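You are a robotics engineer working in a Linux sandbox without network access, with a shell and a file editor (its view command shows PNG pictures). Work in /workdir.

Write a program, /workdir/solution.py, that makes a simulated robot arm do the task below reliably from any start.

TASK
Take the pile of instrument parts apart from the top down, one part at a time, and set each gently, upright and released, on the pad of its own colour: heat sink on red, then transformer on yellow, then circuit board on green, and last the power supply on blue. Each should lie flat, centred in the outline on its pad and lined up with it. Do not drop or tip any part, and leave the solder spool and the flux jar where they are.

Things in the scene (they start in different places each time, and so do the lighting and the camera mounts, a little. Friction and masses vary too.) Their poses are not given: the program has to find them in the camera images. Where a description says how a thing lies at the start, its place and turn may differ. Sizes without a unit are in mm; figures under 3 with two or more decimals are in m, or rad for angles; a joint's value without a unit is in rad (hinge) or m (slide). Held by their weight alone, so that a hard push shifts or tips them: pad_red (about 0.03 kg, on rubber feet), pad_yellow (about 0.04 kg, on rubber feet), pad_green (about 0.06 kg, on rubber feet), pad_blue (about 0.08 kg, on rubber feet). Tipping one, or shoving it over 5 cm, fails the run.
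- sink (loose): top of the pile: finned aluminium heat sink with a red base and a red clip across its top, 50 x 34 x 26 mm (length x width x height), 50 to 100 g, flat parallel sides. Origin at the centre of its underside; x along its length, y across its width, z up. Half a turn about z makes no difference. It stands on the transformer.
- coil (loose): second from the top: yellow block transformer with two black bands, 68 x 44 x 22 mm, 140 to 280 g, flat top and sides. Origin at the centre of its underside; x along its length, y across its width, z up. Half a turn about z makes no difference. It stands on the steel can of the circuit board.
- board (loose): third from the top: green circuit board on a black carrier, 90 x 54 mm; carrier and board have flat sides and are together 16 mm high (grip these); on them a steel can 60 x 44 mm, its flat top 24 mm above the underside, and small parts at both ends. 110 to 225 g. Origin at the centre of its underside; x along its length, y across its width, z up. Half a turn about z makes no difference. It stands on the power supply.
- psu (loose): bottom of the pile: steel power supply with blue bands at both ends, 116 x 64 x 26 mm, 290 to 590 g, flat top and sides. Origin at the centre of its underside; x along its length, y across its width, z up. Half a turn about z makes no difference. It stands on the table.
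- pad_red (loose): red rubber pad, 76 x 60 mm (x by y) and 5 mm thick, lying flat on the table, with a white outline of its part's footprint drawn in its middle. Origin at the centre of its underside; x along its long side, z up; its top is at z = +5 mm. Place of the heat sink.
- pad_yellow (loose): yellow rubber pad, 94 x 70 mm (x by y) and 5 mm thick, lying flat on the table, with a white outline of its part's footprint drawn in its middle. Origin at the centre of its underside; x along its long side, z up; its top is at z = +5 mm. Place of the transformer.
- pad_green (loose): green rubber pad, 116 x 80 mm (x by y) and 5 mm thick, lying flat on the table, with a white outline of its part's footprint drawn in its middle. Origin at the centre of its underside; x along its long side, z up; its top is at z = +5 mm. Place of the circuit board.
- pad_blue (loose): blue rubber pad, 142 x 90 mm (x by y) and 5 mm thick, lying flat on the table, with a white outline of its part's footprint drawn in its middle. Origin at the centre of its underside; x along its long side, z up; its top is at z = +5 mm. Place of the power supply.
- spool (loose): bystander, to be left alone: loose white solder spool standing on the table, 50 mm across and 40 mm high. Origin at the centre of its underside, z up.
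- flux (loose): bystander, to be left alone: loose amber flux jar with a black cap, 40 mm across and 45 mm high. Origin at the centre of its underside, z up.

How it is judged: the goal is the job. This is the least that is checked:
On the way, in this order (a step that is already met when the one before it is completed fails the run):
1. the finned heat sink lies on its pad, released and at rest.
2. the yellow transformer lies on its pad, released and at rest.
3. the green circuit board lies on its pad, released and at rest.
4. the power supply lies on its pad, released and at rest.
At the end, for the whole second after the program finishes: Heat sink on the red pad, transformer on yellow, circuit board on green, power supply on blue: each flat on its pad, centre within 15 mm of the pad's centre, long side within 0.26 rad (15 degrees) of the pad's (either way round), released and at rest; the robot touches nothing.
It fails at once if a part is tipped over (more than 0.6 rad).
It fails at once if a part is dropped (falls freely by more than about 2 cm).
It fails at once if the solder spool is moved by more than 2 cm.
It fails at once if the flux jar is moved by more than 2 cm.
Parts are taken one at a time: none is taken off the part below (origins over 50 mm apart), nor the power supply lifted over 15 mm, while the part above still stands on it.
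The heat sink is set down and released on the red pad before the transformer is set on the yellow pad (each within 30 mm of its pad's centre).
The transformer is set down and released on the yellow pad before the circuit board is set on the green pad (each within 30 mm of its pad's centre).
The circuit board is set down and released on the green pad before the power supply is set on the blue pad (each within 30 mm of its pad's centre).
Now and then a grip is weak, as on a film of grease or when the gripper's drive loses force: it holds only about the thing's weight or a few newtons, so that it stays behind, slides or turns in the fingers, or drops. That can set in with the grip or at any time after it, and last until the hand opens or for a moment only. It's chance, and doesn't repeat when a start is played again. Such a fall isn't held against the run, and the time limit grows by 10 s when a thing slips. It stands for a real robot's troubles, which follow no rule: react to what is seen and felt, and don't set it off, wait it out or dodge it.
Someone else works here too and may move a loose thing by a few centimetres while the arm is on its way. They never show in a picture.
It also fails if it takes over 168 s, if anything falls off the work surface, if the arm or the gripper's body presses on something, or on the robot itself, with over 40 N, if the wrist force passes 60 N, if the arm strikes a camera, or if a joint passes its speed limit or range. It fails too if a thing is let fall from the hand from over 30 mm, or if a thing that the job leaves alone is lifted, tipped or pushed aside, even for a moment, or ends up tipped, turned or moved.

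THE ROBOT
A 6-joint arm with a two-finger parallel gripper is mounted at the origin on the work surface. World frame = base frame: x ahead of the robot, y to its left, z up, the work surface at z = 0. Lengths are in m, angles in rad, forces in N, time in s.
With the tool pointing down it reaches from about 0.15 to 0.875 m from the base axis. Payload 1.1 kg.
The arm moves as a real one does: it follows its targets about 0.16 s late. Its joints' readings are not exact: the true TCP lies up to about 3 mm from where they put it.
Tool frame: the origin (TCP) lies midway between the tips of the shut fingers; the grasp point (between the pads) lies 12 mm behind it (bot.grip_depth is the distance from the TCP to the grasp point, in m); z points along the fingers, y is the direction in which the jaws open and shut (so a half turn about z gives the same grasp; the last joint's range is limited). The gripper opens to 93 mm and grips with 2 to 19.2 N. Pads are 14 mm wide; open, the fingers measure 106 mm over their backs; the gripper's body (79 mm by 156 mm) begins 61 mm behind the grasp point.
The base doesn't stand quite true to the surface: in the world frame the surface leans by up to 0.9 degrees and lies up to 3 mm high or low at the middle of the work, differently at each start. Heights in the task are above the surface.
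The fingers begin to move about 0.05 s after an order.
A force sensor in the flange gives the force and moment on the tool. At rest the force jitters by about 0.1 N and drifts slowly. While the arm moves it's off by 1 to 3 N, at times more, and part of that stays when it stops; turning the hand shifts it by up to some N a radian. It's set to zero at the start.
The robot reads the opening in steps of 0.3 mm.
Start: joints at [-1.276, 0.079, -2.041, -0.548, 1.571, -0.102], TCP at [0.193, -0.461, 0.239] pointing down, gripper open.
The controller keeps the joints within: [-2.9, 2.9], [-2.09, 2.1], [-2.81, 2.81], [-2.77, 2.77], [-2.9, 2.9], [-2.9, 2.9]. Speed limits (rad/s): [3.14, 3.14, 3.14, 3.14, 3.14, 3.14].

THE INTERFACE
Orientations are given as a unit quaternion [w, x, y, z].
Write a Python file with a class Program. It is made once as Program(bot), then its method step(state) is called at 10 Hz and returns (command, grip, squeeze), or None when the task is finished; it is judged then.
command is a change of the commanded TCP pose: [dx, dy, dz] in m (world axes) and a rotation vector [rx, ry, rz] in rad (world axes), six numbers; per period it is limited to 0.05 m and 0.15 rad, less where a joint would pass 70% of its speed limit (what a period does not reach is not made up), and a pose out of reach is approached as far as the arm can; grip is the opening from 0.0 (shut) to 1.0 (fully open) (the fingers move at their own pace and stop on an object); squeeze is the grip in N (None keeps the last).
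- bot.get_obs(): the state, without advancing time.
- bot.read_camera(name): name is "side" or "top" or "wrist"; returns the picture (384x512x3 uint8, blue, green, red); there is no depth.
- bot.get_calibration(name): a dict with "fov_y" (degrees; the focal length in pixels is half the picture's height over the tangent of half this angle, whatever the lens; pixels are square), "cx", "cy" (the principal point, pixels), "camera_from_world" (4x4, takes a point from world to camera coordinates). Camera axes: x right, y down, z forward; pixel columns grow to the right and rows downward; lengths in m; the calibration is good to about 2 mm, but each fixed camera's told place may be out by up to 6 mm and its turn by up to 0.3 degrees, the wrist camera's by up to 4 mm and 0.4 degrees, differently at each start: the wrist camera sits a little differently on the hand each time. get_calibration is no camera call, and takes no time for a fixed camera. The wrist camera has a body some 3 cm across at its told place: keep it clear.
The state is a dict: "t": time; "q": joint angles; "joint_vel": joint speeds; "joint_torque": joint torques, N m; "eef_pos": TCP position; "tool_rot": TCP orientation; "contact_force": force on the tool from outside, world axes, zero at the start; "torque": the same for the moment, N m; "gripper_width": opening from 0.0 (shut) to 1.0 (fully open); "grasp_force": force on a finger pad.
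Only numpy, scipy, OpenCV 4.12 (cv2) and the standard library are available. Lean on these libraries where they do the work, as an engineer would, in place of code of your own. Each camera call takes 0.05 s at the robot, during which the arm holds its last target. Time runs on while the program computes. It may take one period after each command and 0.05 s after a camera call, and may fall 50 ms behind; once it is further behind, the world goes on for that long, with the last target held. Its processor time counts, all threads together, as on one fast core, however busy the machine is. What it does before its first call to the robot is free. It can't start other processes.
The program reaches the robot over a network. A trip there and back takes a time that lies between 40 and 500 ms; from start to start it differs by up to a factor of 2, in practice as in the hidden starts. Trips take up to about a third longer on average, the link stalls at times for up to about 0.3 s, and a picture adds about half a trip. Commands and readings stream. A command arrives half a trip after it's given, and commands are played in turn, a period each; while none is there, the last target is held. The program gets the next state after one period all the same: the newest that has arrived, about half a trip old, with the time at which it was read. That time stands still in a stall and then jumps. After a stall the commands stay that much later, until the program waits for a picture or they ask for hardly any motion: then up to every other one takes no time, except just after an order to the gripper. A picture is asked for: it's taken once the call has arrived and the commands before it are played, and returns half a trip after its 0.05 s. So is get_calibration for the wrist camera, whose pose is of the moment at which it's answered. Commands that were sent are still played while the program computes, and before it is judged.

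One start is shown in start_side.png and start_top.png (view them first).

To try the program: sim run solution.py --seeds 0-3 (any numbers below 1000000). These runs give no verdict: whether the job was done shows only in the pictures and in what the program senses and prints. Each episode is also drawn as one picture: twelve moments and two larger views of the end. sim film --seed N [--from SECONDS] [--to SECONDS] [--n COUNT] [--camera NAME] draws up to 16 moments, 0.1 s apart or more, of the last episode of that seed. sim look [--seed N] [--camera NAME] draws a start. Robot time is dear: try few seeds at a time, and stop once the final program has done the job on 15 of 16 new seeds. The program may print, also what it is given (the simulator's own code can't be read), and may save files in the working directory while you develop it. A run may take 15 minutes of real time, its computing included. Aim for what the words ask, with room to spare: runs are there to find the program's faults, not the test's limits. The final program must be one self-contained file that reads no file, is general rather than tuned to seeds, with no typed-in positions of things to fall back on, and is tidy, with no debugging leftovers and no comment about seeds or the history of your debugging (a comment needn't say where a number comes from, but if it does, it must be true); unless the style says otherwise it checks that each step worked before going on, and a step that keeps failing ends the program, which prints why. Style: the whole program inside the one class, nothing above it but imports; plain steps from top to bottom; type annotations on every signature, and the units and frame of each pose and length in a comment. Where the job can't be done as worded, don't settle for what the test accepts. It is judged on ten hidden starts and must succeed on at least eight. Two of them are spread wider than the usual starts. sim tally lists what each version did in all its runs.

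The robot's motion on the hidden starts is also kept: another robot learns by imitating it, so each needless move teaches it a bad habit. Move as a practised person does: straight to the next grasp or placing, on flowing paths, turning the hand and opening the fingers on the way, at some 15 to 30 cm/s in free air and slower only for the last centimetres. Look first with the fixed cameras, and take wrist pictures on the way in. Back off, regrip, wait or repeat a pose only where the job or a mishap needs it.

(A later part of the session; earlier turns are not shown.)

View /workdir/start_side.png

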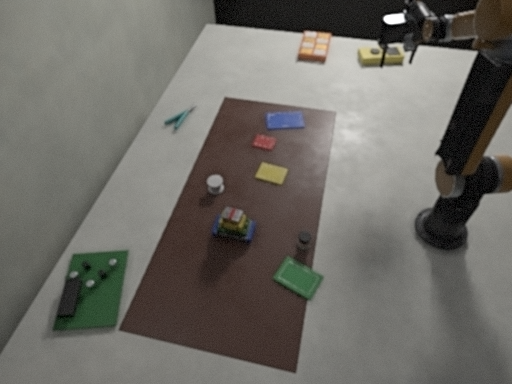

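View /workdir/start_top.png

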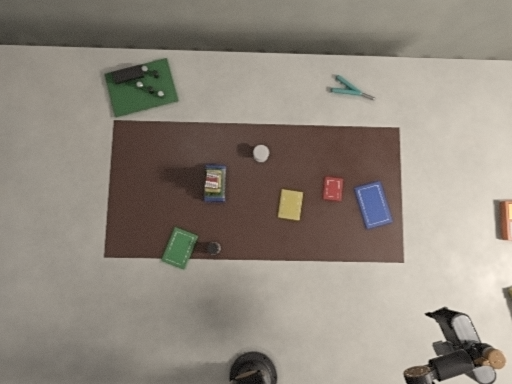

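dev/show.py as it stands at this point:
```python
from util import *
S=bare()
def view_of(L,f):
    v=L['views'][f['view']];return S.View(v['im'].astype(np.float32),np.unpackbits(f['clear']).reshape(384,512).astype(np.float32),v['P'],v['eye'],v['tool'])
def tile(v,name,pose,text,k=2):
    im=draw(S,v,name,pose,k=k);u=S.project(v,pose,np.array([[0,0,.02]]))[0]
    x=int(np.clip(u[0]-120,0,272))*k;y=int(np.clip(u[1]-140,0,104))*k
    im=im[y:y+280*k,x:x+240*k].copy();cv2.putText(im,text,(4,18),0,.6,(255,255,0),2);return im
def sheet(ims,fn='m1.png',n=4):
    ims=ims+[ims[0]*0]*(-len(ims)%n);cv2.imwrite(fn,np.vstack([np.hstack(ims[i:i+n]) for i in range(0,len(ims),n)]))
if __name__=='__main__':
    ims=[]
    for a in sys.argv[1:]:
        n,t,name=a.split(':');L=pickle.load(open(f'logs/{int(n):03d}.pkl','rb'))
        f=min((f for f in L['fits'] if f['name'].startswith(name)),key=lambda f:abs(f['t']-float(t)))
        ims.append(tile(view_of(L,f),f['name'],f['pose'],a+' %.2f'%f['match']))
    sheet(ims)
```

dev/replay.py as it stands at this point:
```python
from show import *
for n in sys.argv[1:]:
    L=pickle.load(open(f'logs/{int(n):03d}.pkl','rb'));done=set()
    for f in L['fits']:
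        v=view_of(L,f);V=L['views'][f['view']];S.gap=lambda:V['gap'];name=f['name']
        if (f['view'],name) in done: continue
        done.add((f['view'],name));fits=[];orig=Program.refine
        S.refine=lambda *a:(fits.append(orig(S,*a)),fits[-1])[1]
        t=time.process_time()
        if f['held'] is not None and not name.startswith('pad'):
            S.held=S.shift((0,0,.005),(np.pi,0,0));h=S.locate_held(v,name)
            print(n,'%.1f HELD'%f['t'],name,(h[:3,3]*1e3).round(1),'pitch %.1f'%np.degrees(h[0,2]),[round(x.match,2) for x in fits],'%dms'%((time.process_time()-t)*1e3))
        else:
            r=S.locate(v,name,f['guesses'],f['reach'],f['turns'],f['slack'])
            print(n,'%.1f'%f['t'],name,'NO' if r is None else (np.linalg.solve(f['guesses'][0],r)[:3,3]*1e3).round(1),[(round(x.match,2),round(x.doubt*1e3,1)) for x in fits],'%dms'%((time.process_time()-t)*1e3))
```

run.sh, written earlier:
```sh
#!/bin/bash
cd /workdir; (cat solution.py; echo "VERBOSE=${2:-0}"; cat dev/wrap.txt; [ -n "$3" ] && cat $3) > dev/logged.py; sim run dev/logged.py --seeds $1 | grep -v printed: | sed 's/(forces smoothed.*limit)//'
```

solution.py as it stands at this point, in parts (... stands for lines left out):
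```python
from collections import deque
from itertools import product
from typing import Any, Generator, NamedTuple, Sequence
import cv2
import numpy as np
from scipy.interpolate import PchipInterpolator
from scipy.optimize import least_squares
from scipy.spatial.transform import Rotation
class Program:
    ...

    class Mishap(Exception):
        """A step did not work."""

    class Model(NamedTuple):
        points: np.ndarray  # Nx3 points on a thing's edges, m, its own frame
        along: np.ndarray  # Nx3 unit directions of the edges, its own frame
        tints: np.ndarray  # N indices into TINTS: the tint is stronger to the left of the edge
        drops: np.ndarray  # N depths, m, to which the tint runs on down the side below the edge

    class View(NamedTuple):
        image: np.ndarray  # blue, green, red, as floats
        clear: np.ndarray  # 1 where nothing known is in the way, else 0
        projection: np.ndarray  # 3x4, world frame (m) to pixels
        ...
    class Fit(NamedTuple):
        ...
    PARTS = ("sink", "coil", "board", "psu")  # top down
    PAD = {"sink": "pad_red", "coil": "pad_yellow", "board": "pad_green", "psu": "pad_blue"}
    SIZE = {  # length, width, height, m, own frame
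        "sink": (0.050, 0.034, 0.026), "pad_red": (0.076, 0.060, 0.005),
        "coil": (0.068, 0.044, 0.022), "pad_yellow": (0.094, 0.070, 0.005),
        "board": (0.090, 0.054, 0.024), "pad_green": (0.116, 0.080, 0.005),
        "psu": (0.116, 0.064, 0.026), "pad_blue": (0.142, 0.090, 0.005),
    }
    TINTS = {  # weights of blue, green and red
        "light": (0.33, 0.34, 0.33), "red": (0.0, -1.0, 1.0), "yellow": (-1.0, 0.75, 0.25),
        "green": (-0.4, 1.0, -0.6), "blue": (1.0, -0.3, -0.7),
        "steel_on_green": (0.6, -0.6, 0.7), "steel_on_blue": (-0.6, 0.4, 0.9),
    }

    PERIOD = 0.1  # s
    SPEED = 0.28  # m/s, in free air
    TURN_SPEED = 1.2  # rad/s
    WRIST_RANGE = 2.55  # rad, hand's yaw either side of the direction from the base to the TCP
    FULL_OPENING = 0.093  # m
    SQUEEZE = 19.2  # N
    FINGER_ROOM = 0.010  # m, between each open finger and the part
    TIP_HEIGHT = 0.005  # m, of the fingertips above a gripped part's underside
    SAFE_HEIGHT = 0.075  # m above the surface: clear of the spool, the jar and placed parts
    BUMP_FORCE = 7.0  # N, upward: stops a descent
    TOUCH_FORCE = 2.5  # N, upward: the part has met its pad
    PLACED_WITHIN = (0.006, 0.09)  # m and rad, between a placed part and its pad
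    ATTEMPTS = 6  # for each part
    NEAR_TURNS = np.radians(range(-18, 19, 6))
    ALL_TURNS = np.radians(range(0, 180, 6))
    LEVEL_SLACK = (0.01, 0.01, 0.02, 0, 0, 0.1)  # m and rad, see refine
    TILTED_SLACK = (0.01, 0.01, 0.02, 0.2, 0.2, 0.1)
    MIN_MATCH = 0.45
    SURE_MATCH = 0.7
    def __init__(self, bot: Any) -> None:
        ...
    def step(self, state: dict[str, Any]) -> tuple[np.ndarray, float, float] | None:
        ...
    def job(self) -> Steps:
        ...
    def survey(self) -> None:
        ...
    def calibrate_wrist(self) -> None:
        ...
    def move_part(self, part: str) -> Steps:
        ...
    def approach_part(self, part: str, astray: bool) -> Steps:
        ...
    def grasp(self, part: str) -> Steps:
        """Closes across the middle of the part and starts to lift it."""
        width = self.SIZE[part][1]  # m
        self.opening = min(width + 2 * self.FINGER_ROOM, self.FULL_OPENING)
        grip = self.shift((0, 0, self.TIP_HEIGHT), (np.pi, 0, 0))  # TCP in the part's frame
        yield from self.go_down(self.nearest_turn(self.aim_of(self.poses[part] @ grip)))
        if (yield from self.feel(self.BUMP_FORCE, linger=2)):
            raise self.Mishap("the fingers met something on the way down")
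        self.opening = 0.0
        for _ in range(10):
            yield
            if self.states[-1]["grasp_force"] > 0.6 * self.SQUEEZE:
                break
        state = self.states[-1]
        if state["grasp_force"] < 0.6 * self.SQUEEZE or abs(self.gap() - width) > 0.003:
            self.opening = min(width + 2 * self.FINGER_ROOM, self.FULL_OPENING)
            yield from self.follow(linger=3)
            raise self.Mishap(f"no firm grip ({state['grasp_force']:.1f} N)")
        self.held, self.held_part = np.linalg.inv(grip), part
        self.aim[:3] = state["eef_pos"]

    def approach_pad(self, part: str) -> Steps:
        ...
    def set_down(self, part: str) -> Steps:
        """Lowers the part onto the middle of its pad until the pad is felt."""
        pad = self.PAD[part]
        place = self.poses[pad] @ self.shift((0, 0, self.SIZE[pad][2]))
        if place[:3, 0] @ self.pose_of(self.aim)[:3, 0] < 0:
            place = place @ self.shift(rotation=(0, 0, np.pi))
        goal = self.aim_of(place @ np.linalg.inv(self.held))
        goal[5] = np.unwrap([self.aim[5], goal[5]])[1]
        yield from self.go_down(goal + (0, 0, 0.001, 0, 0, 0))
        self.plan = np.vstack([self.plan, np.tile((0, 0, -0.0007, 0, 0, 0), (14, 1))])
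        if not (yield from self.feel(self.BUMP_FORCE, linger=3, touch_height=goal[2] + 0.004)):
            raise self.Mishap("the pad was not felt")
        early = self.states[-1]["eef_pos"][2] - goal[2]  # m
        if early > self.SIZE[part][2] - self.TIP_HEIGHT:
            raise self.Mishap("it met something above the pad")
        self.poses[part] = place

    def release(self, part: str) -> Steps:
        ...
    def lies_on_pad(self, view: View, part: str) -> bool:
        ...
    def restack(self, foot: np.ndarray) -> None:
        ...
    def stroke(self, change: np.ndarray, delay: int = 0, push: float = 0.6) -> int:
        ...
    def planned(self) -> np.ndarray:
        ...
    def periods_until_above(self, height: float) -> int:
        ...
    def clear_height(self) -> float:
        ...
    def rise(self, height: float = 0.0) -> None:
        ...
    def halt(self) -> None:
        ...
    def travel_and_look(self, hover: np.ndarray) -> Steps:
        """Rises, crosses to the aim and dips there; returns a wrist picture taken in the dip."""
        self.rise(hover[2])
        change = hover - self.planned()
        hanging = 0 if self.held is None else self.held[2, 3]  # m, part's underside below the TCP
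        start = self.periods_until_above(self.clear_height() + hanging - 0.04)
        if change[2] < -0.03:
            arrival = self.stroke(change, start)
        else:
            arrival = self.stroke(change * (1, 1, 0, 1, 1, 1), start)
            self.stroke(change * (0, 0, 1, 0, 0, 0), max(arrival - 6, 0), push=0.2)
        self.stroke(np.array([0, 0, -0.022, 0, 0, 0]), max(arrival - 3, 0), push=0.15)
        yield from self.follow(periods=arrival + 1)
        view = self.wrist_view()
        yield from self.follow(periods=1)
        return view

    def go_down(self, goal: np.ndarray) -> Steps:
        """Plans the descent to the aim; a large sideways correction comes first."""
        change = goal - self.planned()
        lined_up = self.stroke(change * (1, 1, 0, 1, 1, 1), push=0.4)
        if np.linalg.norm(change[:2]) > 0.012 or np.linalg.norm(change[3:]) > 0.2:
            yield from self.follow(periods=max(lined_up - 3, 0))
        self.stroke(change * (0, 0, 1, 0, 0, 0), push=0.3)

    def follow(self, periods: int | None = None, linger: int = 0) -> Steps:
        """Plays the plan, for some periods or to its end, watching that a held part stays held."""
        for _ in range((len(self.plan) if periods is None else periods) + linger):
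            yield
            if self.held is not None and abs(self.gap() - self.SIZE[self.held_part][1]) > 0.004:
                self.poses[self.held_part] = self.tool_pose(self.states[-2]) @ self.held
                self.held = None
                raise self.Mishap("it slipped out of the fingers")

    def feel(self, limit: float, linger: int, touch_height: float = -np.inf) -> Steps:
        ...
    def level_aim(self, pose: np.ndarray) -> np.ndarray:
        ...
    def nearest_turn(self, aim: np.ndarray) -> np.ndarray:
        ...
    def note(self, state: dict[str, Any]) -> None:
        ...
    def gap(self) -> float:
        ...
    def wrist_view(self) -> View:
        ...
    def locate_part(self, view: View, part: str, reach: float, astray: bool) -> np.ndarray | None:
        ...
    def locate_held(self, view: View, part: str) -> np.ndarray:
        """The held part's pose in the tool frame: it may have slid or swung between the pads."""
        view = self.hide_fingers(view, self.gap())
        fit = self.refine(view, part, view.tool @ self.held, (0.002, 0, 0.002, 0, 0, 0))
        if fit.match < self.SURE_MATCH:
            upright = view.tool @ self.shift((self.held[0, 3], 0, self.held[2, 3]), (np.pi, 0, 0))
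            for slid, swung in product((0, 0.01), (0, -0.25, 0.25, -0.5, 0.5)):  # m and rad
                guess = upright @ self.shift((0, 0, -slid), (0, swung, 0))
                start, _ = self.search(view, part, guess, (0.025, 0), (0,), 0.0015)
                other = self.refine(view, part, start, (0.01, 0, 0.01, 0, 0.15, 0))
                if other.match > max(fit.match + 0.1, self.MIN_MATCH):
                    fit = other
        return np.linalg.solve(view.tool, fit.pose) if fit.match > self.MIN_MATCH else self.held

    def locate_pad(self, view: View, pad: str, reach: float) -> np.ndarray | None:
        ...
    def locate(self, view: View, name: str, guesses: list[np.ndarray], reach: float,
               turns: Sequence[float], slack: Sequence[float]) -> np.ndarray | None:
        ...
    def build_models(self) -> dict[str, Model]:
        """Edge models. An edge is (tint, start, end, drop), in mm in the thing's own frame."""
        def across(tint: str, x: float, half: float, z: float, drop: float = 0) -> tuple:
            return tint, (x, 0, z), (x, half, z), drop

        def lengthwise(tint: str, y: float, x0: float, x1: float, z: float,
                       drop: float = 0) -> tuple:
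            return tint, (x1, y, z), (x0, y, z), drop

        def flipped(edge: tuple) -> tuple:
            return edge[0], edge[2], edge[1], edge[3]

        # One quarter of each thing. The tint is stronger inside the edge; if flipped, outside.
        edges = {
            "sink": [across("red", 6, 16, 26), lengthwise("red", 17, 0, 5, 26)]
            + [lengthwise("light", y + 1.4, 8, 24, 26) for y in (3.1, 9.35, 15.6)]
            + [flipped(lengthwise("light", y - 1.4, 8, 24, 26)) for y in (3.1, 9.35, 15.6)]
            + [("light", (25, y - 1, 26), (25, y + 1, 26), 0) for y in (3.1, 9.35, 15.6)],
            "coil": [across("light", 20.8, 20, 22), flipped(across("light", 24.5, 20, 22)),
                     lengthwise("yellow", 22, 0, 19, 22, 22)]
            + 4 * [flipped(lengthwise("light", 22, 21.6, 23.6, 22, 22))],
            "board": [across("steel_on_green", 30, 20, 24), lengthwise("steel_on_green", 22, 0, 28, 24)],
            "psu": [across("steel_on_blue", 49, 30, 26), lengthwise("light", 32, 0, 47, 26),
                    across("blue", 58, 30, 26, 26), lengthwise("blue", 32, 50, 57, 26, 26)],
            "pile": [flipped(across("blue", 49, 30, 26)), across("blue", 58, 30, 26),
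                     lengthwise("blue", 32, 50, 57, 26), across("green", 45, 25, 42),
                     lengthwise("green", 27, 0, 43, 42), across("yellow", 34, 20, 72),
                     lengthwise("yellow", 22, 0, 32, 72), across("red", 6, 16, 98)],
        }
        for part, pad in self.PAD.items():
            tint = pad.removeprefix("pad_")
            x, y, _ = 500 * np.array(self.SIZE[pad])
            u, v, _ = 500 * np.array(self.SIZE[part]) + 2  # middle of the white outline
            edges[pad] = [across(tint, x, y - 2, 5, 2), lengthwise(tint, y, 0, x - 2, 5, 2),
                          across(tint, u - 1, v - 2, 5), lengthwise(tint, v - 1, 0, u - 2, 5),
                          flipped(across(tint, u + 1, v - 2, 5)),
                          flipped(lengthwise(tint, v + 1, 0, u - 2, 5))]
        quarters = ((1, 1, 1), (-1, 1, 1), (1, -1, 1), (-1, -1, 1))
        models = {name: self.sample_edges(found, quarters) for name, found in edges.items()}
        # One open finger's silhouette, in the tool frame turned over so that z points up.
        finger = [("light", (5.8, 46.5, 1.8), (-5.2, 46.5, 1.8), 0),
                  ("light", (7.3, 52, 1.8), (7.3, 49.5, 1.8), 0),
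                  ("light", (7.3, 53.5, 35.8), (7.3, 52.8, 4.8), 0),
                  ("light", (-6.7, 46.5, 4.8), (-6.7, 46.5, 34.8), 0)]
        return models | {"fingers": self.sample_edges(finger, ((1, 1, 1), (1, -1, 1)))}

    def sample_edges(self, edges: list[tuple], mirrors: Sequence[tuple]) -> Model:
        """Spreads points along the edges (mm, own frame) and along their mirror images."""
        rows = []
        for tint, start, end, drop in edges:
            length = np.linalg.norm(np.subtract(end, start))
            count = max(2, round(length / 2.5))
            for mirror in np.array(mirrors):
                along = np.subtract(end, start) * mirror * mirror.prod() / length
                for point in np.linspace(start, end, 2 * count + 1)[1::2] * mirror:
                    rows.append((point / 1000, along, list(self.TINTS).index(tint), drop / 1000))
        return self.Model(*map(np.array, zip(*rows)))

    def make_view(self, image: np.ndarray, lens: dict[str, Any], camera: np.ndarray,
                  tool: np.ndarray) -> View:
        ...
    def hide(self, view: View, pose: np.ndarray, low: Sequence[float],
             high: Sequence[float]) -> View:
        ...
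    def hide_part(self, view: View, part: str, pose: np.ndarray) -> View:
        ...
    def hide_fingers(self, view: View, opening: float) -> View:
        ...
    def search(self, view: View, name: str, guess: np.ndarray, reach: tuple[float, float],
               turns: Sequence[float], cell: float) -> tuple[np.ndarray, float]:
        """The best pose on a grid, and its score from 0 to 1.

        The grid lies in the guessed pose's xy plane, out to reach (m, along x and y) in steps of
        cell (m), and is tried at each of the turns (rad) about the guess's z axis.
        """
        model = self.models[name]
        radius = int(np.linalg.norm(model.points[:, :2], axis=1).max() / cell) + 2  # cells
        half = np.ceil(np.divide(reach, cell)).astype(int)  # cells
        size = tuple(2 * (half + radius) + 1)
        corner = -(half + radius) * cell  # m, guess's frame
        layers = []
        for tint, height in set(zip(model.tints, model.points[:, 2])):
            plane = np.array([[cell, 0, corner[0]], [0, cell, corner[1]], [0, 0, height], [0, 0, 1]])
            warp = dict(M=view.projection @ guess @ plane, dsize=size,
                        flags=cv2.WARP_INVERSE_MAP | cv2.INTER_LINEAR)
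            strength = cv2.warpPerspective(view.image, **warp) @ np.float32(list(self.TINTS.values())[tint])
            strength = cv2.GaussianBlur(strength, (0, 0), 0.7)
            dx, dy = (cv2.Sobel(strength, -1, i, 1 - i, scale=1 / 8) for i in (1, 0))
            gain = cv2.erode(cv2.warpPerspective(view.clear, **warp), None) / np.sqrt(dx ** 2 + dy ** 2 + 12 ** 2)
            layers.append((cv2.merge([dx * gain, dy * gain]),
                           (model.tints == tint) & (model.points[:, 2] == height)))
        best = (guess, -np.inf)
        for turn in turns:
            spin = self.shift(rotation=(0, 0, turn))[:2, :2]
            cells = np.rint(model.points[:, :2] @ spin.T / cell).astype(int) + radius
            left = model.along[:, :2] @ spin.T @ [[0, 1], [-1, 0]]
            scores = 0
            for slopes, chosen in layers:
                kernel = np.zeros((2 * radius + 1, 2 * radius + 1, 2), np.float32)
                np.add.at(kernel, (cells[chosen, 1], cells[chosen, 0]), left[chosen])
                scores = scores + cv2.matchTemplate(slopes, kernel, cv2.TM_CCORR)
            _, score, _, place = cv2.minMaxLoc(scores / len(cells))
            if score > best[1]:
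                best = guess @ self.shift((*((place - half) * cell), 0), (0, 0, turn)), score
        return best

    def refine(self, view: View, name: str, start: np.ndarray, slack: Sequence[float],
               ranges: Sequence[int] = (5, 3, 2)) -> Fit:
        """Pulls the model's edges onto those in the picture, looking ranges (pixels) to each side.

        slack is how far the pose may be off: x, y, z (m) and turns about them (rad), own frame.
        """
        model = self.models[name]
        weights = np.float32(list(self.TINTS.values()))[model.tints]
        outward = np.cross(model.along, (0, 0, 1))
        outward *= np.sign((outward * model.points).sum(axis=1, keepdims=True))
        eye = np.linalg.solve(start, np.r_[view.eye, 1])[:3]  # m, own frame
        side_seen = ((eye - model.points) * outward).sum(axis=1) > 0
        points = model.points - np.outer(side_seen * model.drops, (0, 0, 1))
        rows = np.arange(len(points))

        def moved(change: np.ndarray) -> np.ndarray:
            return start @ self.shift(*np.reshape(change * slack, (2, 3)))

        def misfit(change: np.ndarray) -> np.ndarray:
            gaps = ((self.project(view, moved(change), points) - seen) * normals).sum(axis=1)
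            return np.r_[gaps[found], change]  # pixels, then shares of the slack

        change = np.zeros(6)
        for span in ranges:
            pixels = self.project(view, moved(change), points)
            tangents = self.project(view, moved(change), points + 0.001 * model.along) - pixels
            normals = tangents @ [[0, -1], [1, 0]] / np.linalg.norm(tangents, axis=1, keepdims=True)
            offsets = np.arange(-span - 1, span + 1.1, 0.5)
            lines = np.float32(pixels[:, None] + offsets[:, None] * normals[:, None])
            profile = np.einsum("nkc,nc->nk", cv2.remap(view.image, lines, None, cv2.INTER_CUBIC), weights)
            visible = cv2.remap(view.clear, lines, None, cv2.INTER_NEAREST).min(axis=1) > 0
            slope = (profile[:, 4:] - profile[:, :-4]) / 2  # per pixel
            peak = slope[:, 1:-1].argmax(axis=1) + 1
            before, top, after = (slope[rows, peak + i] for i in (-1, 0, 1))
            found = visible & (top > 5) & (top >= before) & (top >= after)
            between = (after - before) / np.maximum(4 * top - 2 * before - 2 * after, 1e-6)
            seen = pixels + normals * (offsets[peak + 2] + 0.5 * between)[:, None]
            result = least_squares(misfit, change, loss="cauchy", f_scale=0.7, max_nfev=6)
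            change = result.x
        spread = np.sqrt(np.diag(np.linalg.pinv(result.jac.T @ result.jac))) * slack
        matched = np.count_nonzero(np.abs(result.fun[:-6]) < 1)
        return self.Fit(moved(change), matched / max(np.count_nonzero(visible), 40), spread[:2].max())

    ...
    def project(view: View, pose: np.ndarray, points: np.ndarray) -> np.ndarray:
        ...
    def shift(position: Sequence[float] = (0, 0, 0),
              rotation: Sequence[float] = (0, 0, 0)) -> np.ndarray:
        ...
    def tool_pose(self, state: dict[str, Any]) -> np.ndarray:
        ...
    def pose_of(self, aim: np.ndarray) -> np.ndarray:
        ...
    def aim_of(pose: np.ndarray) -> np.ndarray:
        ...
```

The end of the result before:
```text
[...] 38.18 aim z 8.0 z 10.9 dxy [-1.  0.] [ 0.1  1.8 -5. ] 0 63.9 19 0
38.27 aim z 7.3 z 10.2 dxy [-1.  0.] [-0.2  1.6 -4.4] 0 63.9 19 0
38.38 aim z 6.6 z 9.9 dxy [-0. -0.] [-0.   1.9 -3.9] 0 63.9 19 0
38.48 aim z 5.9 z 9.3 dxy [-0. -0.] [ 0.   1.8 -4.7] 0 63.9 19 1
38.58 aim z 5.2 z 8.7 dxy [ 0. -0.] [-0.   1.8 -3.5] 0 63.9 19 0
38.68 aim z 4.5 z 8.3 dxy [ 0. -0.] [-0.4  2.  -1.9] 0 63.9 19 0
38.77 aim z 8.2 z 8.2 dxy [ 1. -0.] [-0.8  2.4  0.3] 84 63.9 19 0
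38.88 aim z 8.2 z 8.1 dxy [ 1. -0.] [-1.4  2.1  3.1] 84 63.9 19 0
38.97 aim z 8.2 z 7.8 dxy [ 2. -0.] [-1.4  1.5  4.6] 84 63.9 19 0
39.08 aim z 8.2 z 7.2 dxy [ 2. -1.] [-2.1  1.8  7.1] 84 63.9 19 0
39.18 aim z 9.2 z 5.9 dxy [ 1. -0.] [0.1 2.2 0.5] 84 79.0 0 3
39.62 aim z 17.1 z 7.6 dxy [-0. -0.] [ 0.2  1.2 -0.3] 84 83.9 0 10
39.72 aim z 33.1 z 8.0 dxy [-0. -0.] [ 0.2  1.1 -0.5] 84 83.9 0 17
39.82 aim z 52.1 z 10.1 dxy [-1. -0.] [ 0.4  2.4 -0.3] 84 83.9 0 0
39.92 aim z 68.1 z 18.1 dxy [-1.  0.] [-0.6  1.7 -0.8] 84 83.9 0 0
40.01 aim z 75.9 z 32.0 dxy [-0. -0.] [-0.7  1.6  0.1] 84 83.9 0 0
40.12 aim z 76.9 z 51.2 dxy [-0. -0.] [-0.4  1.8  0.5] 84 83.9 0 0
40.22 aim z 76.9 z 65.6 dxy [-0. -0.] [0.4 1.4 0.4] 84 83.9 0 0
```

```bash
cd /workdir; cat > dev/zoom.py <<'E'
from show import *
ims=[]
for a in sys.argv[1:]:
    n,t,name=a.split(':');L=pickle.load(open(f'logs/{int(n):03d}.pkl','rb'))
    f=min((f for f in L['fits'] if f['name'].startswith(name)),key=lambda f:abs(f['t']-float(t)));v=view_of(L,f)
    pose=v.tool@S.shift((0,0,.005),(np.pi,0,0))
    if name=='sink':pose=S.refine(v,name,pose,(.005,0,.005,0,0,0)).pose
    o=rect(v.image.astype(np.uint8),v.projection@pose,0,0,S.SIZE[name][2],0,.066,.04,.000135,False)
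    l,w,_=S.SIZE[name] if name!='board' else (.06,.044,0)
    cv2.rectangle(o,(int((.066-l/2)/.000135),int((.04-w/2)/.000135)),(int((.066+l/2)/.000135),int((.04+w/2)/.000135)),(255,0,255),1);ims.append(o)
sheet(ims,n=2)
E
python3 dev/zoom.py 0:37:psu 0:39.6:psu 1:46.8:psu 1:37.4:board 0:8.9:sink 1:6.6:sink
```

View /workdir/m1.png

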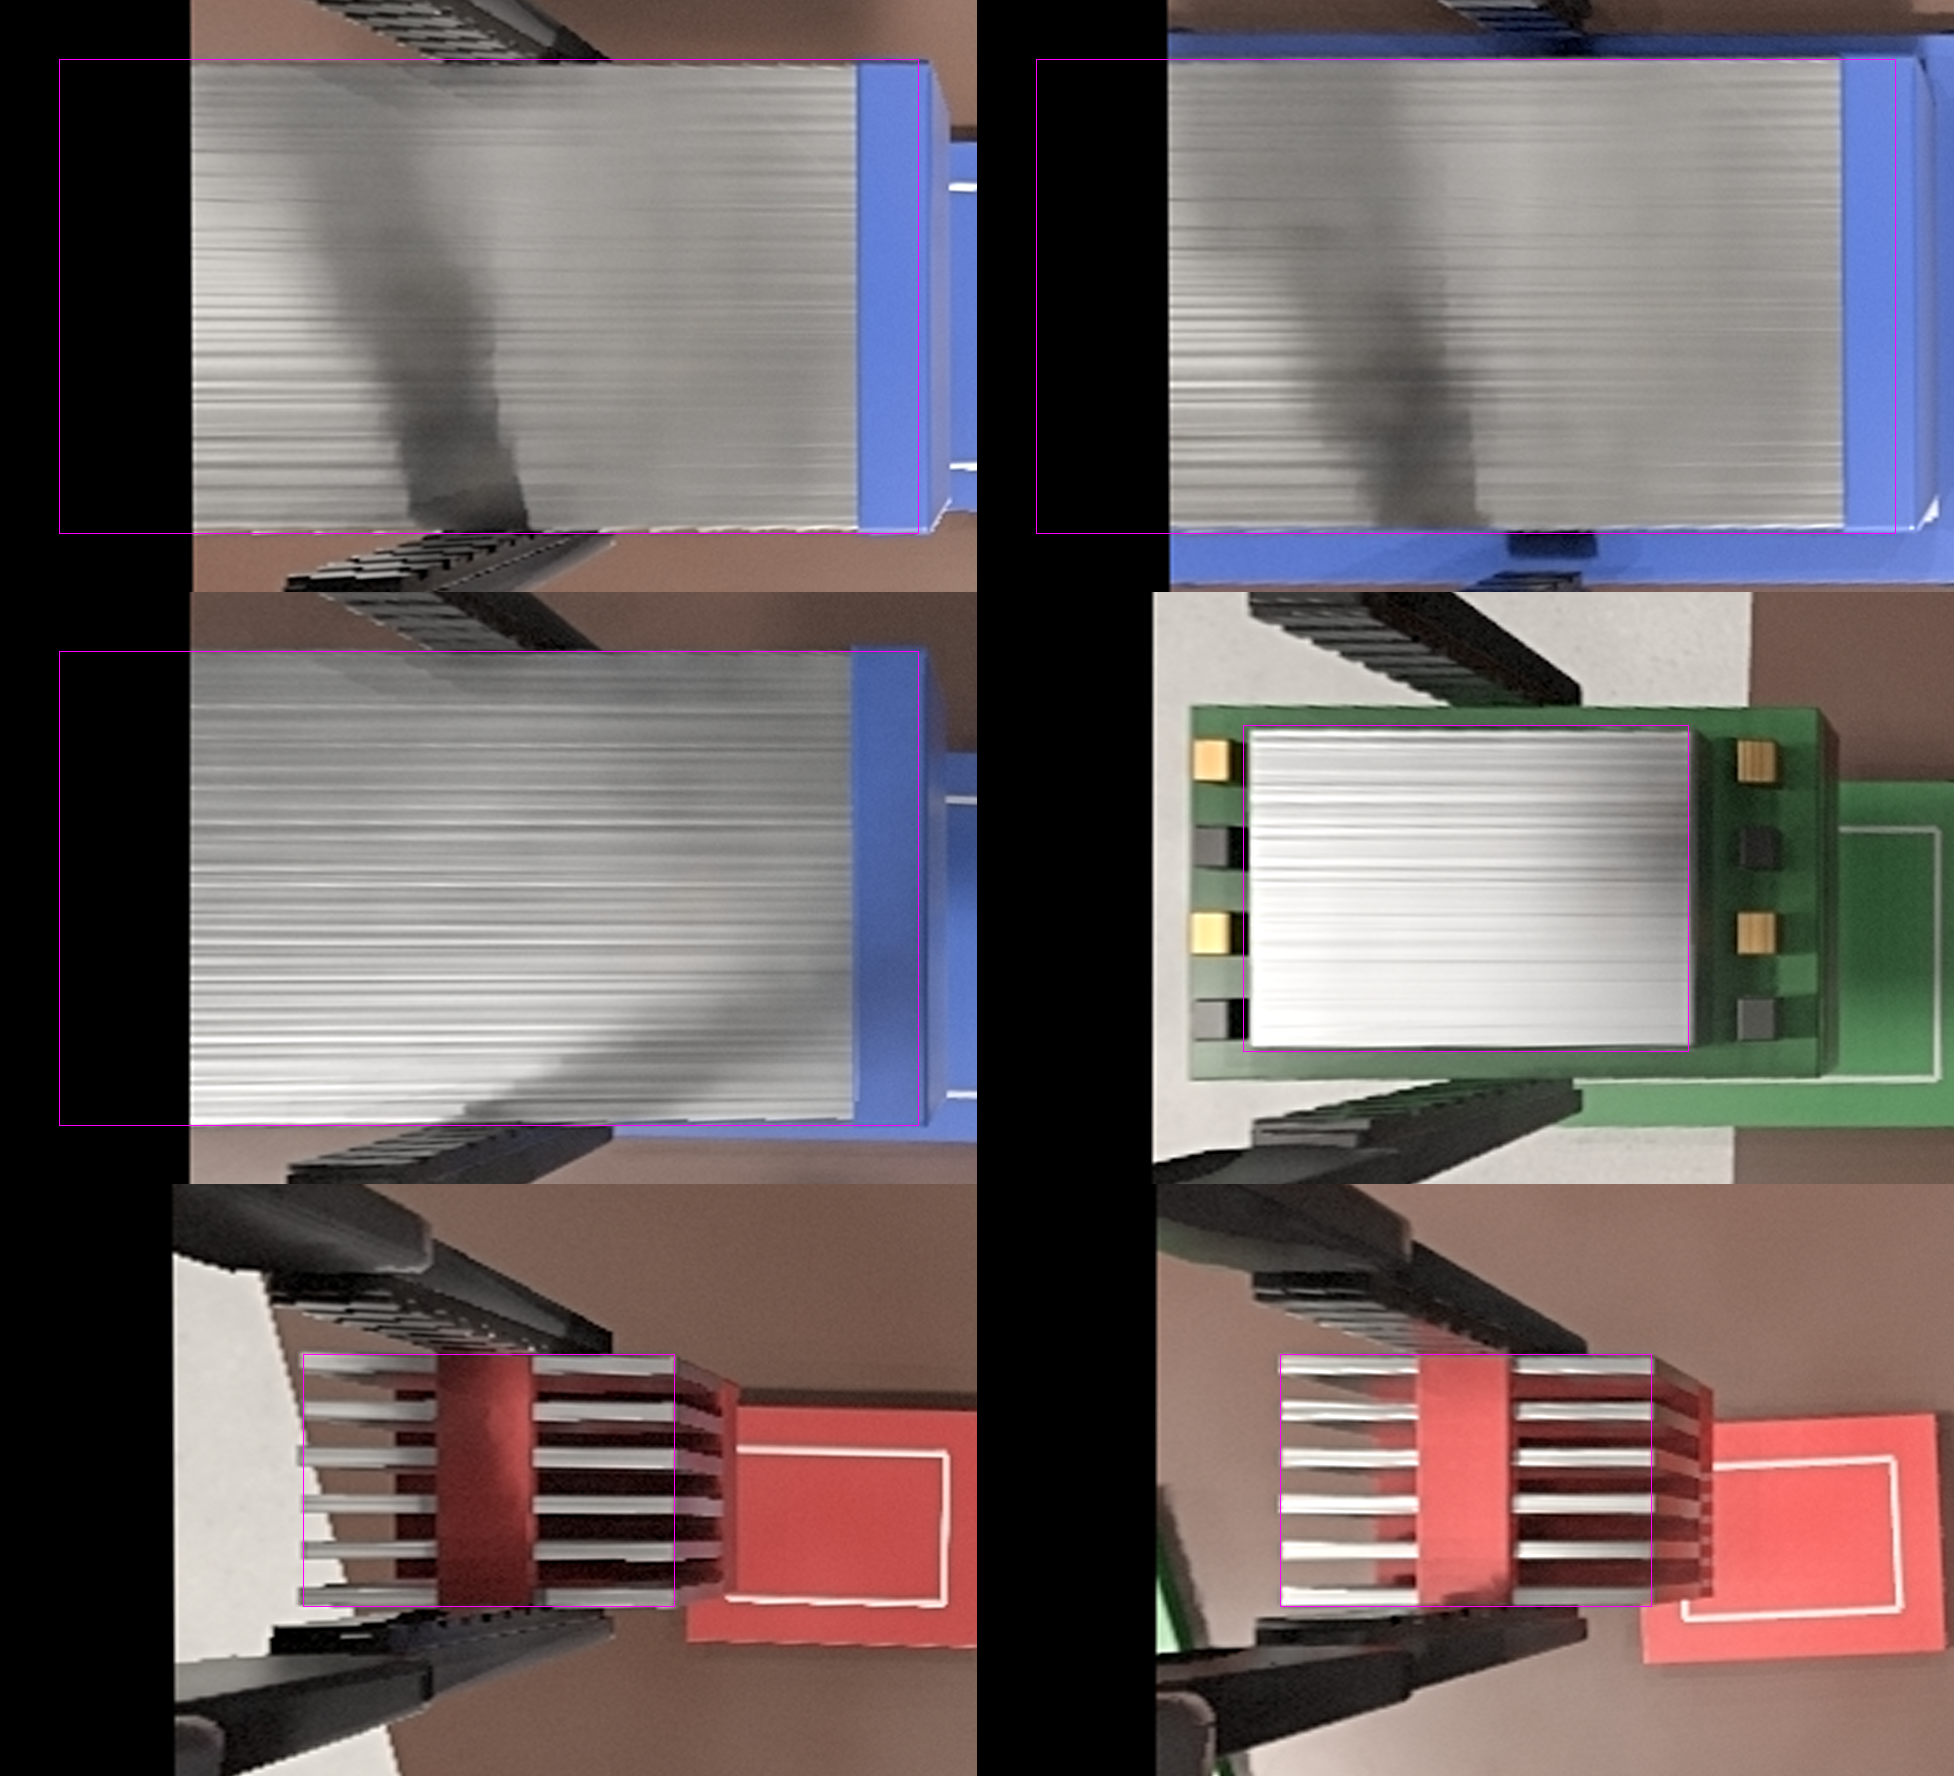

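```bash
cd /workdir; python3 - <<'E'
s=open('solution.py').read()
a=s.index('            "sink": [across(');b=s.index('            "coil": [across(')
s=s[:a]+'''            "sink": [across("red", 6.3, 16, 26), lengthwise("red", 17, 0, 5, 26)]
            + [lengthwise("light", y + 1.3, 8, 24, 26) for y in fins]
            + [flipped(lengthwise("light", y - 1.3, 8, 24, 26)) for y in fins]
            + [("light", (25, y - 1, 26), (25, y + 1, 26), 0) for y in fins],
'''+s[b:]
s=s.replace("        edges = {\n","        fins = (3.15, 9.45, 15.75)\n        edges = {\n")
a=s.index('            "board": [across(');b=s.index('            "pile": [')
s=s[:a]+'''            "board": [across("steel_on_green", 29.7, 20, 24),
                      lengthwise("steel_on_green", 21.7, 0, 28, 24)],
            "psu": [across("steel_on_blue", 49, 30, 26), lengthwise("either", 31.7, 0, 47, 26),
                    across("blue", 58.2, 30, 26, 26), lengthwise("blue", 32.1, 50, 57, 26, 26)],
'''+s[b:]
s=s.replace('''"steel_on_blue": (-0.6, 0.4, 0.9),
''','''"steel_on_blue": (-0.6, 0.4, 0.9),
        "either": (1.0, 0.0, -1.0),  # may be stronger on either side of an edge
''')
s=s.replace("tints: np.ndarray  # N indices into TINTS","tints: np.ndarray  # N names in TINTS")
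s=s.replace("list(self.TINTS).index(tint)","tint")
s=s.replace("np.float32(list(self.TINTS.values())[tint])","np.float32(self.TINTS[tint])")
s=s.replace("np.float32(list(self.TINTS.values()))[model.tints]","np.float32([self.TINTS[tint] for tint in model.tints])")
s=s.replace("""        for tint, height in set(zip(model.tints, model.points[:, 2])):
""","""        for tint, height in set(zip(model.tints, model.points[:, 2])):
            if tint == "either":
                continue
""")
s=s.replace("""            peak = slope[:, 1:-1]""","""            slope = np.where(model.tints[:, None] == "either", np.abs(slope), slope)
            peak = slope[:, 1:-1]""")
s=s.replace("fit.match + 0.1,","fit.match + 0.15,")
a=s.index('    def go_down');b=s.index('    def follow')
s=s[:a]+'''    def go_down(self, goal: np.ndarray) -> None:
        """Plans the descent to the aim, lined up with it well before the end."""
        change = goal - self.planned()
        lined_up = self.stroke(change * (1, 1, 0, 1, 1, 1), push=0.4)
        self.stroke(change * (0, 0, 1, 0, 0, 0), max(lined_up - 4, 0), push=0.3)

'''+s[b:]
s=s.replace("yield from self.go_down","self.go_down")
s=s.replace("""        start = self.periods_until_above(self.clear_height() + hanging - 0.04)
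""","""        start = self.periods_until_above(max(self.clear_height() + hanging - 0.04, self.aim[2] + 0.012))
""")
open('solution.py','w').write(s)
s=open('dev/wrap.txt').read()
s=s.replace("    def refine(s, *a):","""    def locate_held(s, view, part):
        s.last = []; h0 = s.held
        h = super().locate_held(view, part)
        s.L['fits'].append(dict(view=len(s.L['views'])-1, name=part, pose=view.tool@h, match=max(f.match for f in s.last), clear=np.packbits(view.clear > 0), t=s.states[-1]['t'], held=h0))
        if VERBOSE or abs(h[2,3]-.005)>.004 or abs(h[0,2])>.01 or s.last[0].match<.55: print('  %.1f HELD %s %s pitch %.1f m %.2f best %.2f'%(s.states[-1]['t'],part,(h[:3,3]*1e3).round(1),np.degrees(h[0,2]),s.last[0].match,max(f.match for f in s.last)))
        return h
    def refine(s, *a):""")
open('dev/wrap.txt','w').write(s)
E
python3 dev/replay.py 0 1 | sed 's/np.float64//g' | grep -v -e pad_ -e coil; dev/run.sh 3-6 1
```

```text
0 5.2 sink [2.1 2.3 3.2] [((0.64), (0.5)), ((0.92), (0.4))] 37ms
0 8.9 HELD sink [-2.6  0.  10.1] pitch -0.0 [(0.8)] 8ms
0 10.9 sink [ 0.9  0.1 -0.2] [((0.97), (0.2)), ((0.97), (0.2))] 14ms
0 24.5 board [-1.6  0.7  3. ] [((1.0), (0.3)), ((1.0), (0.3))] 19ms
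0 28.1 HELD board [1.2 0.  3.9] pitch -0.0 [(0.83)] 5ms
0 30.1 board [ 1.4  0.4 -1.4] [((0.86), (0.3)), ((0.87), (0.3))] 14ms
0 32.5 psu [3.5 0.8 0.6] [((0.74), (0.1)), ((0.74), (0.1))] 35ms
0 37.0 HELD psu [ 0.6 -0.   5.2] pitch 0.0 [(0.77)] 5ms
0 39.6 psu [1.8 0.2 0.2] [((0.76), (0.1)), ((0.76), (0.1))] 14ms
1 3.5 sink [-8.1 -4.7 -1.9] [((0.28), (0.6)), ((0.92), (0.3))] 33ms
1 6.6 HELD sink [-1.  -0.   7.5] pitch 0.0 [(0.9)] 7ms
1 8.7 sink [ 0.8 -0.5 -1.4] [((0.87), (0.3)), ((0.86), (0.3))] 14ms
1 33.9 board [-1.   1.   2.9] [((1.0), (0.2)), ((1.0), (0.2))] 18ms
1 37.4 HELD board [0.3 0.  5.5] pitch 0.0 [(0.71)] 5ms
1 40.1 board [ 2.5 -2.  -2.5] [((0.58), (0.4)), ((0.84), (0.3))] 13ms
1 40.9 board [ 1.6 -1.2  7.2] [((1.0), (0.8)), ((1.0), (0.8))] 57ms
1 43.0 psu [ 0.3 -1.4  0.6] [((0.54), (0.1)), ((0.54), (0.1))] 33ms
1 46.8 HELD psu [ 0.3 -0.   3.7] pitch 0.0 [(0.7), (0.68), (0.48), (0.7), (0.14), (0.29), (0.51), (0.68), (0.22), (0.16), (0.25)] 110ms
1 48.6 psu [1.6 0.5 1. ] [((0.83), (0.1)), ((0.56), (0.7))] 16ms
seed 3: ran (38.77 s, 0.47 s of it while the program computed)
  peaks : {'wrist_N': 8.79, 'joint_speed': 0.4}; upsets: ['pad_red was moved 25 mm at 3.9 s']
      4.3 sink       ok m0.96 d0.34  delta [ 6.9 -5.4 -2.7] yaw 3.6 pitch 0.0
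      7.7 HELD sink [-1.7  0.   9.4] pitch -0.0 m 0.51 best 0.56
      7.7 pad_red    ok m0.96 d0.30  delta [ 20.2 -25.7  -3.8] yaw -2.3 pitch -0.0
      10.1 sink       ok m0.81 d0.27  delta [ 1.1  0.7 -1.8] yaw 0.0 pitch 0.0
      10.2 pad_red    ok m0.97 d0.15  delta [ 0.4  1.  -1.4] yaw 0.2 pitch -0.0
    10.2 placed? sink True [-1.5 -1.8  4.6] yaw 0.2
      12.3 coil       ok m0.88 d0.20  delta [ 0.3 -1.8 -0.2] yaw -4.6 pitch 0.0
      17.0 HELD coil [1.  0.  4.9] pitch -0.0 m 0.93 best 0.93
      17.0 pad_yellow ok m1.00 d0.17  delta [ 2.7  5.2 -2.2] yaw -1.1 pitch 0.0
      18.9 coil       ok m0.66 d0.27  delta [-0.7 -1.1 -4. ] yaw -0.2 pitch 0.0
      19.0 pad_yellow ok m0.91 d0.12  delta [-0.8  0.  -2. ] yaw 0.1 pitch 0.0
    19.0 placed? coil True [ 0.1 -1.1  3. ] yaw -0.3
      22.0 board      ok m1.00 d0.32  delta [-1.5  0.6  0.4] yaw -2.7 pitch 0.0
      26.3 HELD board [0.5 0.  7.4] pitch -0.0 m 0.87 best 0.87
      26.3 pad_green  ok m1.00 d0.22  delta [ 0.3  4.6 -4.8] yaw 0.2 pitch 0.0
      28.1 board      ok m0.92 d0.24  delta [ 1.2 -1.5 -1.4] yaw -0.3 pitch 0.0
      28.2 pad_green  ok m0.96 d0.09  delta [-0.6 -0.6 -0.8] yaw -0.0 pitch 0.0
    28.2 placed? board True [ 1.8 -0.9  4.4] yaw -0.2
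      31.2 psu        ok m0.72 d0.13  delta [-0.4 -0.8 -0.8] yaw -0.9 pitch 0.0
      34.9 HELD psu [0.4 0.  3.5] pitch 0.0 m 0.61 best 0.61
      34.9 pad_blue   ok m1.00 d0.23  delta [ 2.5 -6.3 -2.3] yaw -1.3 pitch -0.0
      36.7 psu        ok m0.97 d0.09  delta [ 1.3 -0.1 -0.3] yaw 0.0 pitch 0.0
      36.8 pad_blue   ok m0.99 d0.07  delta [-0.3  0.8 -1.1] yaw 0.0 pitch -0.0
    36.8 placed? psu True [-1.  -0.8  5.8] yaw 0.0
    All four parts lie on their pads.
    /workdir/logs/003.pkl
seed 4: ran (43.73 s, 1.14 s of it while the program computed)
  peaks : {'wrist_N': 7.13, 'joint_speed': 0.49}
      5.0 sink       ok m0.99 d0.37  delta [-1.3 -2.1  2.2] yaw -1.7 pitch 0.0
      10.0 HELD sink [-3.6  0.   7.5] pitch 0.0 m 0.92 best 0.92
      10.0 pad_red    ok m1.00 d0.20  delta [8.7 0.5 4.7] yaw -0.9 pitch 0.0
      12.0 sink       ok m0.93 d0.22  delta [-1.4  1.6 -1.9] yaw -0.1 pitch -0.0
      12.1 pad_red    ok m1.00 d0.14  delta [-0.8 -0.5 -1.1] yaw -0.1 pitch 0.0
    12.1 placed? sink True [ 2.2 -1.   4.2] yaw 0.0
      15.7 coil       ok m0.94 d0.25  delta [ 4.3  1.6 -0.8] yaw 2.7 pitch 0.0
      19.8 HELD coil [0.3 0.  4.6] pitch 0.0 m 0.86 best 0.86
      19.8 pad_yellow ok m1.00 d0.16  delta [4.3 3.5 2.3] yaw -7.4 pitch 0.0
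      21.8 coil       ok m0.77 d0.20  delta [ 1.5 -0.1 -0.4] yaw 0.1 pitch 0.0
      21.9 pad_yellow ok m1.00 d0.10  delta [ 0.1 -1.1 -0.4] yaw 0.1 pitch 0.0
    21.9 placed? coil True [1.4 1.1 5. ] yaw 0.0
      24.4 board      ok m1.00 d0.37  delta [ 2.  -0.3  0.4] yaw -0.5 pitch 0.0
      28.3 HELD board [-0.1  0.   5.1] pitch -0.0 m 0.99 best 0.99
      28.3 pad_green  ok m0.99 d0.21  delta [2.  3.9 1.3] yaw 0.3 pitch 0.0
      30.1 board      ok m0.99 d0.23  delta [ 1.7 -0.2  0.1] yaw 0.2 pitch 0.0
      30.2 pad_green  ok m0.98 d0.08  delta [ 0.1 -0.8  0.2] yaw -0.0 pitch 0.0
    30.2 placed? board True [1.6 0.7 4.9] yaw 0.2
      32.5 psu        ok m0.49 d0.19  delta [-2.6  0.6  0.8] yaw 0.1 pitch 0.0
      37.9 HELD psu [-0.6  0.   5.1] pitch 0.0 m 0.65 best 0.66
      37.9 pad_blue   ok m1.00 d0.18  delta [-3.8 -4.7  2.3] yaw -0.4 pitch -0.0
      39.5 psu        NO m0.54 d10.00  delta [-0.  -0.2  1.2] yaw -0.1 pitch 0.0
    psu, attempt 1: it is not where it was set down
      40.5 psu        NO m0.61 d1.75  delta [-1.3  2.2 -1.8] yaw 163.5 pitch 5.6
      41.4 psu        ok m0.69 d0.45  delta [ 3.2 -0.3  9.4] yaw 162.6 pitch -1.1
      41.4 pad_blue   ok m1.00 d0.12  delta [-0.2 -0.8 -0.5] yaw -0.1 pitch -0.0
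    41.4 placed? psu True [-2.5  0.3  9.1] yaw 0.0
    All four parts lie on their pads.
    /workdir/logs/004.pkl
seed 5: ran (47.93 s, 0.77 s of it while the program computed)
  peaks : {'wrist_N': 12.83, 'joint_speed': 0.21}
      3.2 sink       ok m0.93 d0.28  delta [-4.7  2.4 -8.4] yaw -3.3 pitch -0.0
      8.1 HELD sink [-1.8  0.   8.1] pitch -0.0 m 0.81 best 0.81
      8.1 pad_red    ok m0.95 d0.20  delta [ 2.6 -0.4  1.5] yaw 1.0 pitch -0.0
      11.4 sink       ok m0.96 d0.24  delta [ 3.1  7.9 -0.7] yaw -0.3 pitch 0.0
      11.5 pad_red    ok m0.47 d0.37  delta [-3.9 -9.1 -0.8] yaw -0.1 pitch -0.0
    11.5 placed? sink True [0.9 1.2 5. ] yaw 0.2
      14.9 coil       ok m0.87 d0.22  delta [-1.3 -0.2  1.1] yaw 1.1 pitch -0.0
      18.2 HELD coil [ 0.2 -0.   7.7] pitch 0.0 m 0.92 best 0.92
      18.2 pad_yellow ok m1.00 d0.11  delta [ 4.1 -1.3 -3.9] yaw 2.1 pitch 0.0
      20.1 coil       ok m0.75 d0.16  delta [ 0.7 -1.8 -2.4] yaw 0.5 pitch 0.0
      20.2 pad_yellow ok m0.98 d0.11  delta [ 0.4  0.6 -0.4] yaw 0.1 pitch 0.0
    20.2 placed? coil True [ 0.2 -2.4  3. ] yaw 0.5
      22.0 board      ok m1.00 d0.24  delta [ 1.5 -1.6  0.3] yaw 5.3 pitch -0.0
      26.3 HELD board [ 0.7 -0.   3.7] pitch -0.0 m 0.72 best 0.72
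      26.3 pad_green  ok m1.00 d0.21  delta [-0.3 -0.9  0.1] yaw 0.7 pitch -0.0
      28.4 board      ok m0.92 d0.18  delta [ 1.6  0.  -0.7] yaw -0.1 pitch 0.0
      28.6 pad_green  ok m0.99 d0.08  delta [ 0.1 -0.2 -0.5] yaw -0.0 pitch -0.0
    28.6 placed? board True [-1.7  0.1  4.7] yaw 0.0
      31.3 psu        ok m0.57 d0.14  delta [-0.7  1.8 -0. ] yaw -4.1 pitch -0.0
      36.5 HELD psu [10.6  0.  -6.2] pitch 35.0 m 0.27 best 0.50
      36.5 pad_blue   NO m0.13 d10.00  delta [-4.   7.6 -1.9] yaw -0.5 pitch -0.0
      38.2 HELD psu [10.6  0.  -6.2] pitch 35.0 m 0.00 best 0.35
      38.2 pad_blue   NO m0.96 d10.00  delta [ 8.  -0.2  2.6] yaw -0.2 pitch -0.0
    psu, attempt 1: the wrist camera does not show pad_blue
      39.4 HELD psu [10.6  0.  -6.2] pitch 35.0 m 0.02 best 0.44
      39.4 pad_blue   NO m0.80 d4.00  delta [ 2.2  3.5 -0.6] yaw -0.1 pitch -0.0
      40.8 HELD psu [10.6  0.  -6.2] pitch 35.0 m 0.05 best 0.35
      40.8 pad_blue   NO m0.95 d10.00  delta [0.  0.9 0.5] yaw -0.3 pitch -0.0
    psu, attempt 2: the wrist camera does not show pad_blue
      42.0 HELD psu [10.6  0.  -6.2] pitch 35.0 m 0.01 best 0.44
      42.0 pad_blue   NO m0.23 d10.00  delta [ 0.  -0.   1.4] yaw -0.0 pitch -0.0
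      43.4 HELD psu [10.6  0.  -6.2] pitch 35.0 m 0.01 best 0.35
      43.4 pad_blue   NO m0.96 d10.00  delta [0.  1.  0.2] yaw -0.3 pitch -0.0
    psu, attempt 3: the wrist camera does not show pad_blue
      44.6 HELD psu [-1.6 -0.   3.1] pitch 3.1 m 0.02 best 0.45
      44.6 pad_blue   ok m0.99 d0.20  delta [ 2.3 -0.1  0.9] yaw -0.1 pitch -0.0
      45.9 psu        ok m0.98 d0.07  delta [2.1 1.5 2.1] yaw -0.5 pitch 0.0
      46.0 pad_blue   ok m1.00 d0.08  delta [-0.8  0.1  0.7] yaw 0.1 pitch -0.0
    46.0 placed? psu True [-1.2 -1.5  6.5] yaw 0.7
    All four parts lie on their pads.
    /workdir/logs/005.pkl
seed 6: ran (35.8 s, 0.47 s of it while the program computed)
  peaks : {'wrist_N': 7.1, 'joint_speed': 0.49}
      3.1 sink       ok m0.95 d0.34  delta [ 6.2 -1.4  1.3] yaw 6.0 pitch 0.0
      7.3 HELD sink [-1.3 -0.   4.6] pitch 0.0 m 0.59 best 0.59
      7.3 pad_red    ok m1.00 d0.15  delta [0.4 5.7 2.7] yaw -0.1 pitch 0.0
      8.8 sink       ok m0.87 d0.25  delta [ 0.3 -0.1 -0. ] yaw -0.1 pitch 0.0
      8.9 pad_red    ok m0.99 d0.18  delta [ 0.5 -0.6  0.3] yaw 0.0 pitch 0.0
    8.9 placed? sink True [-0.2  0.6  4.6] yaw -0.1
      11.0 coil       ok m0.84 d0.24  delta [ 1.6 -0.7 -1.6] yaw -4.2 pitch 0.0
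      15.7 HELD coil [ 0.1 -0.   3.8] pitch -0.0 m 0.84 best 0.84
      15.7 pad_yellow ok m1.00 d0.15  delta [3.2 3.8 2.4] yaw -0.9 pitch 0.0
      17.3 coil       ok m0.73 d0.18  delta [ 1.4  0.2 -1.4] yaw -0.1 pitch 0.0
      17.4 pad_yellow ok m0.99 d0.10  delta [-0.4 -0.5 -1.5] yaw -0.1 pitch 0.0
    17.4 placed? coil True [1.8 0.7 5.2] yaw -0.1
      20.1 board      ok m1.00 d0.23  delta [-0.8  1.9  3.1] yaw 0.3 pitch 0.0
      23.3 HELD board [-0.6  0.   6.3] pitch -0.0 m 0.96 best 0.96
      23.3 pad_green  ok m1.00 d0.18  delta [2.5 5.1 1.2] yaw -1.5 pitch 0.0
      25.1 board      ok m0.96 d0.23  delta [ 0.6 -0.7 -0.7] yaw -0.1 pitch 0.0
      25.2 pad_green  ok m0.99 d0.08  delta [-0.3 -0.2 -1. ] yaw -0.1 pitch 0.0
    25.2 placed? board True [ 0.9 -0.5  5.2] yaw 0.0
      27.0 psu        ok m0.55 d0.16  delta [-3.6 -0.2 -3.4] yaw -0.6 pitch 0.0
      32.2 HELD psu [-0.3  0.   2.4] pitch -0.0 m 0.55 best 0.56
      32.2 pad_blue   ok m1.00 d0.21  delta [-0.2  4.2  4.3] yaw -1.5 pitch 0.0
      33.8 psu        ok m0.94 d0.07  delta [1.  0.9 0.3] yaw -0.1 pitch 0.0
      33.9 pad_blue   ok m1.00 d0.11  delta [ 0.2 -0.8 -1.2] yaw 0.1 pitch 0.0
    33.9 placed? psu True [0.9 1.7 6.5] yaw -0.3
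    All four parts lie on their pads.
    /workdir/logs/002.pkl
seed 3 drawn, picture: /workdir/pics/film_23_3.png
seed 4 drawn, picture: /workdir/pics/film_23_4.png
seed 5 drawn, picture: /workdir/pics/film_23_5.png
seed 6 drawn, picture: /workdir/pics/film_23_6.png
4 run
```

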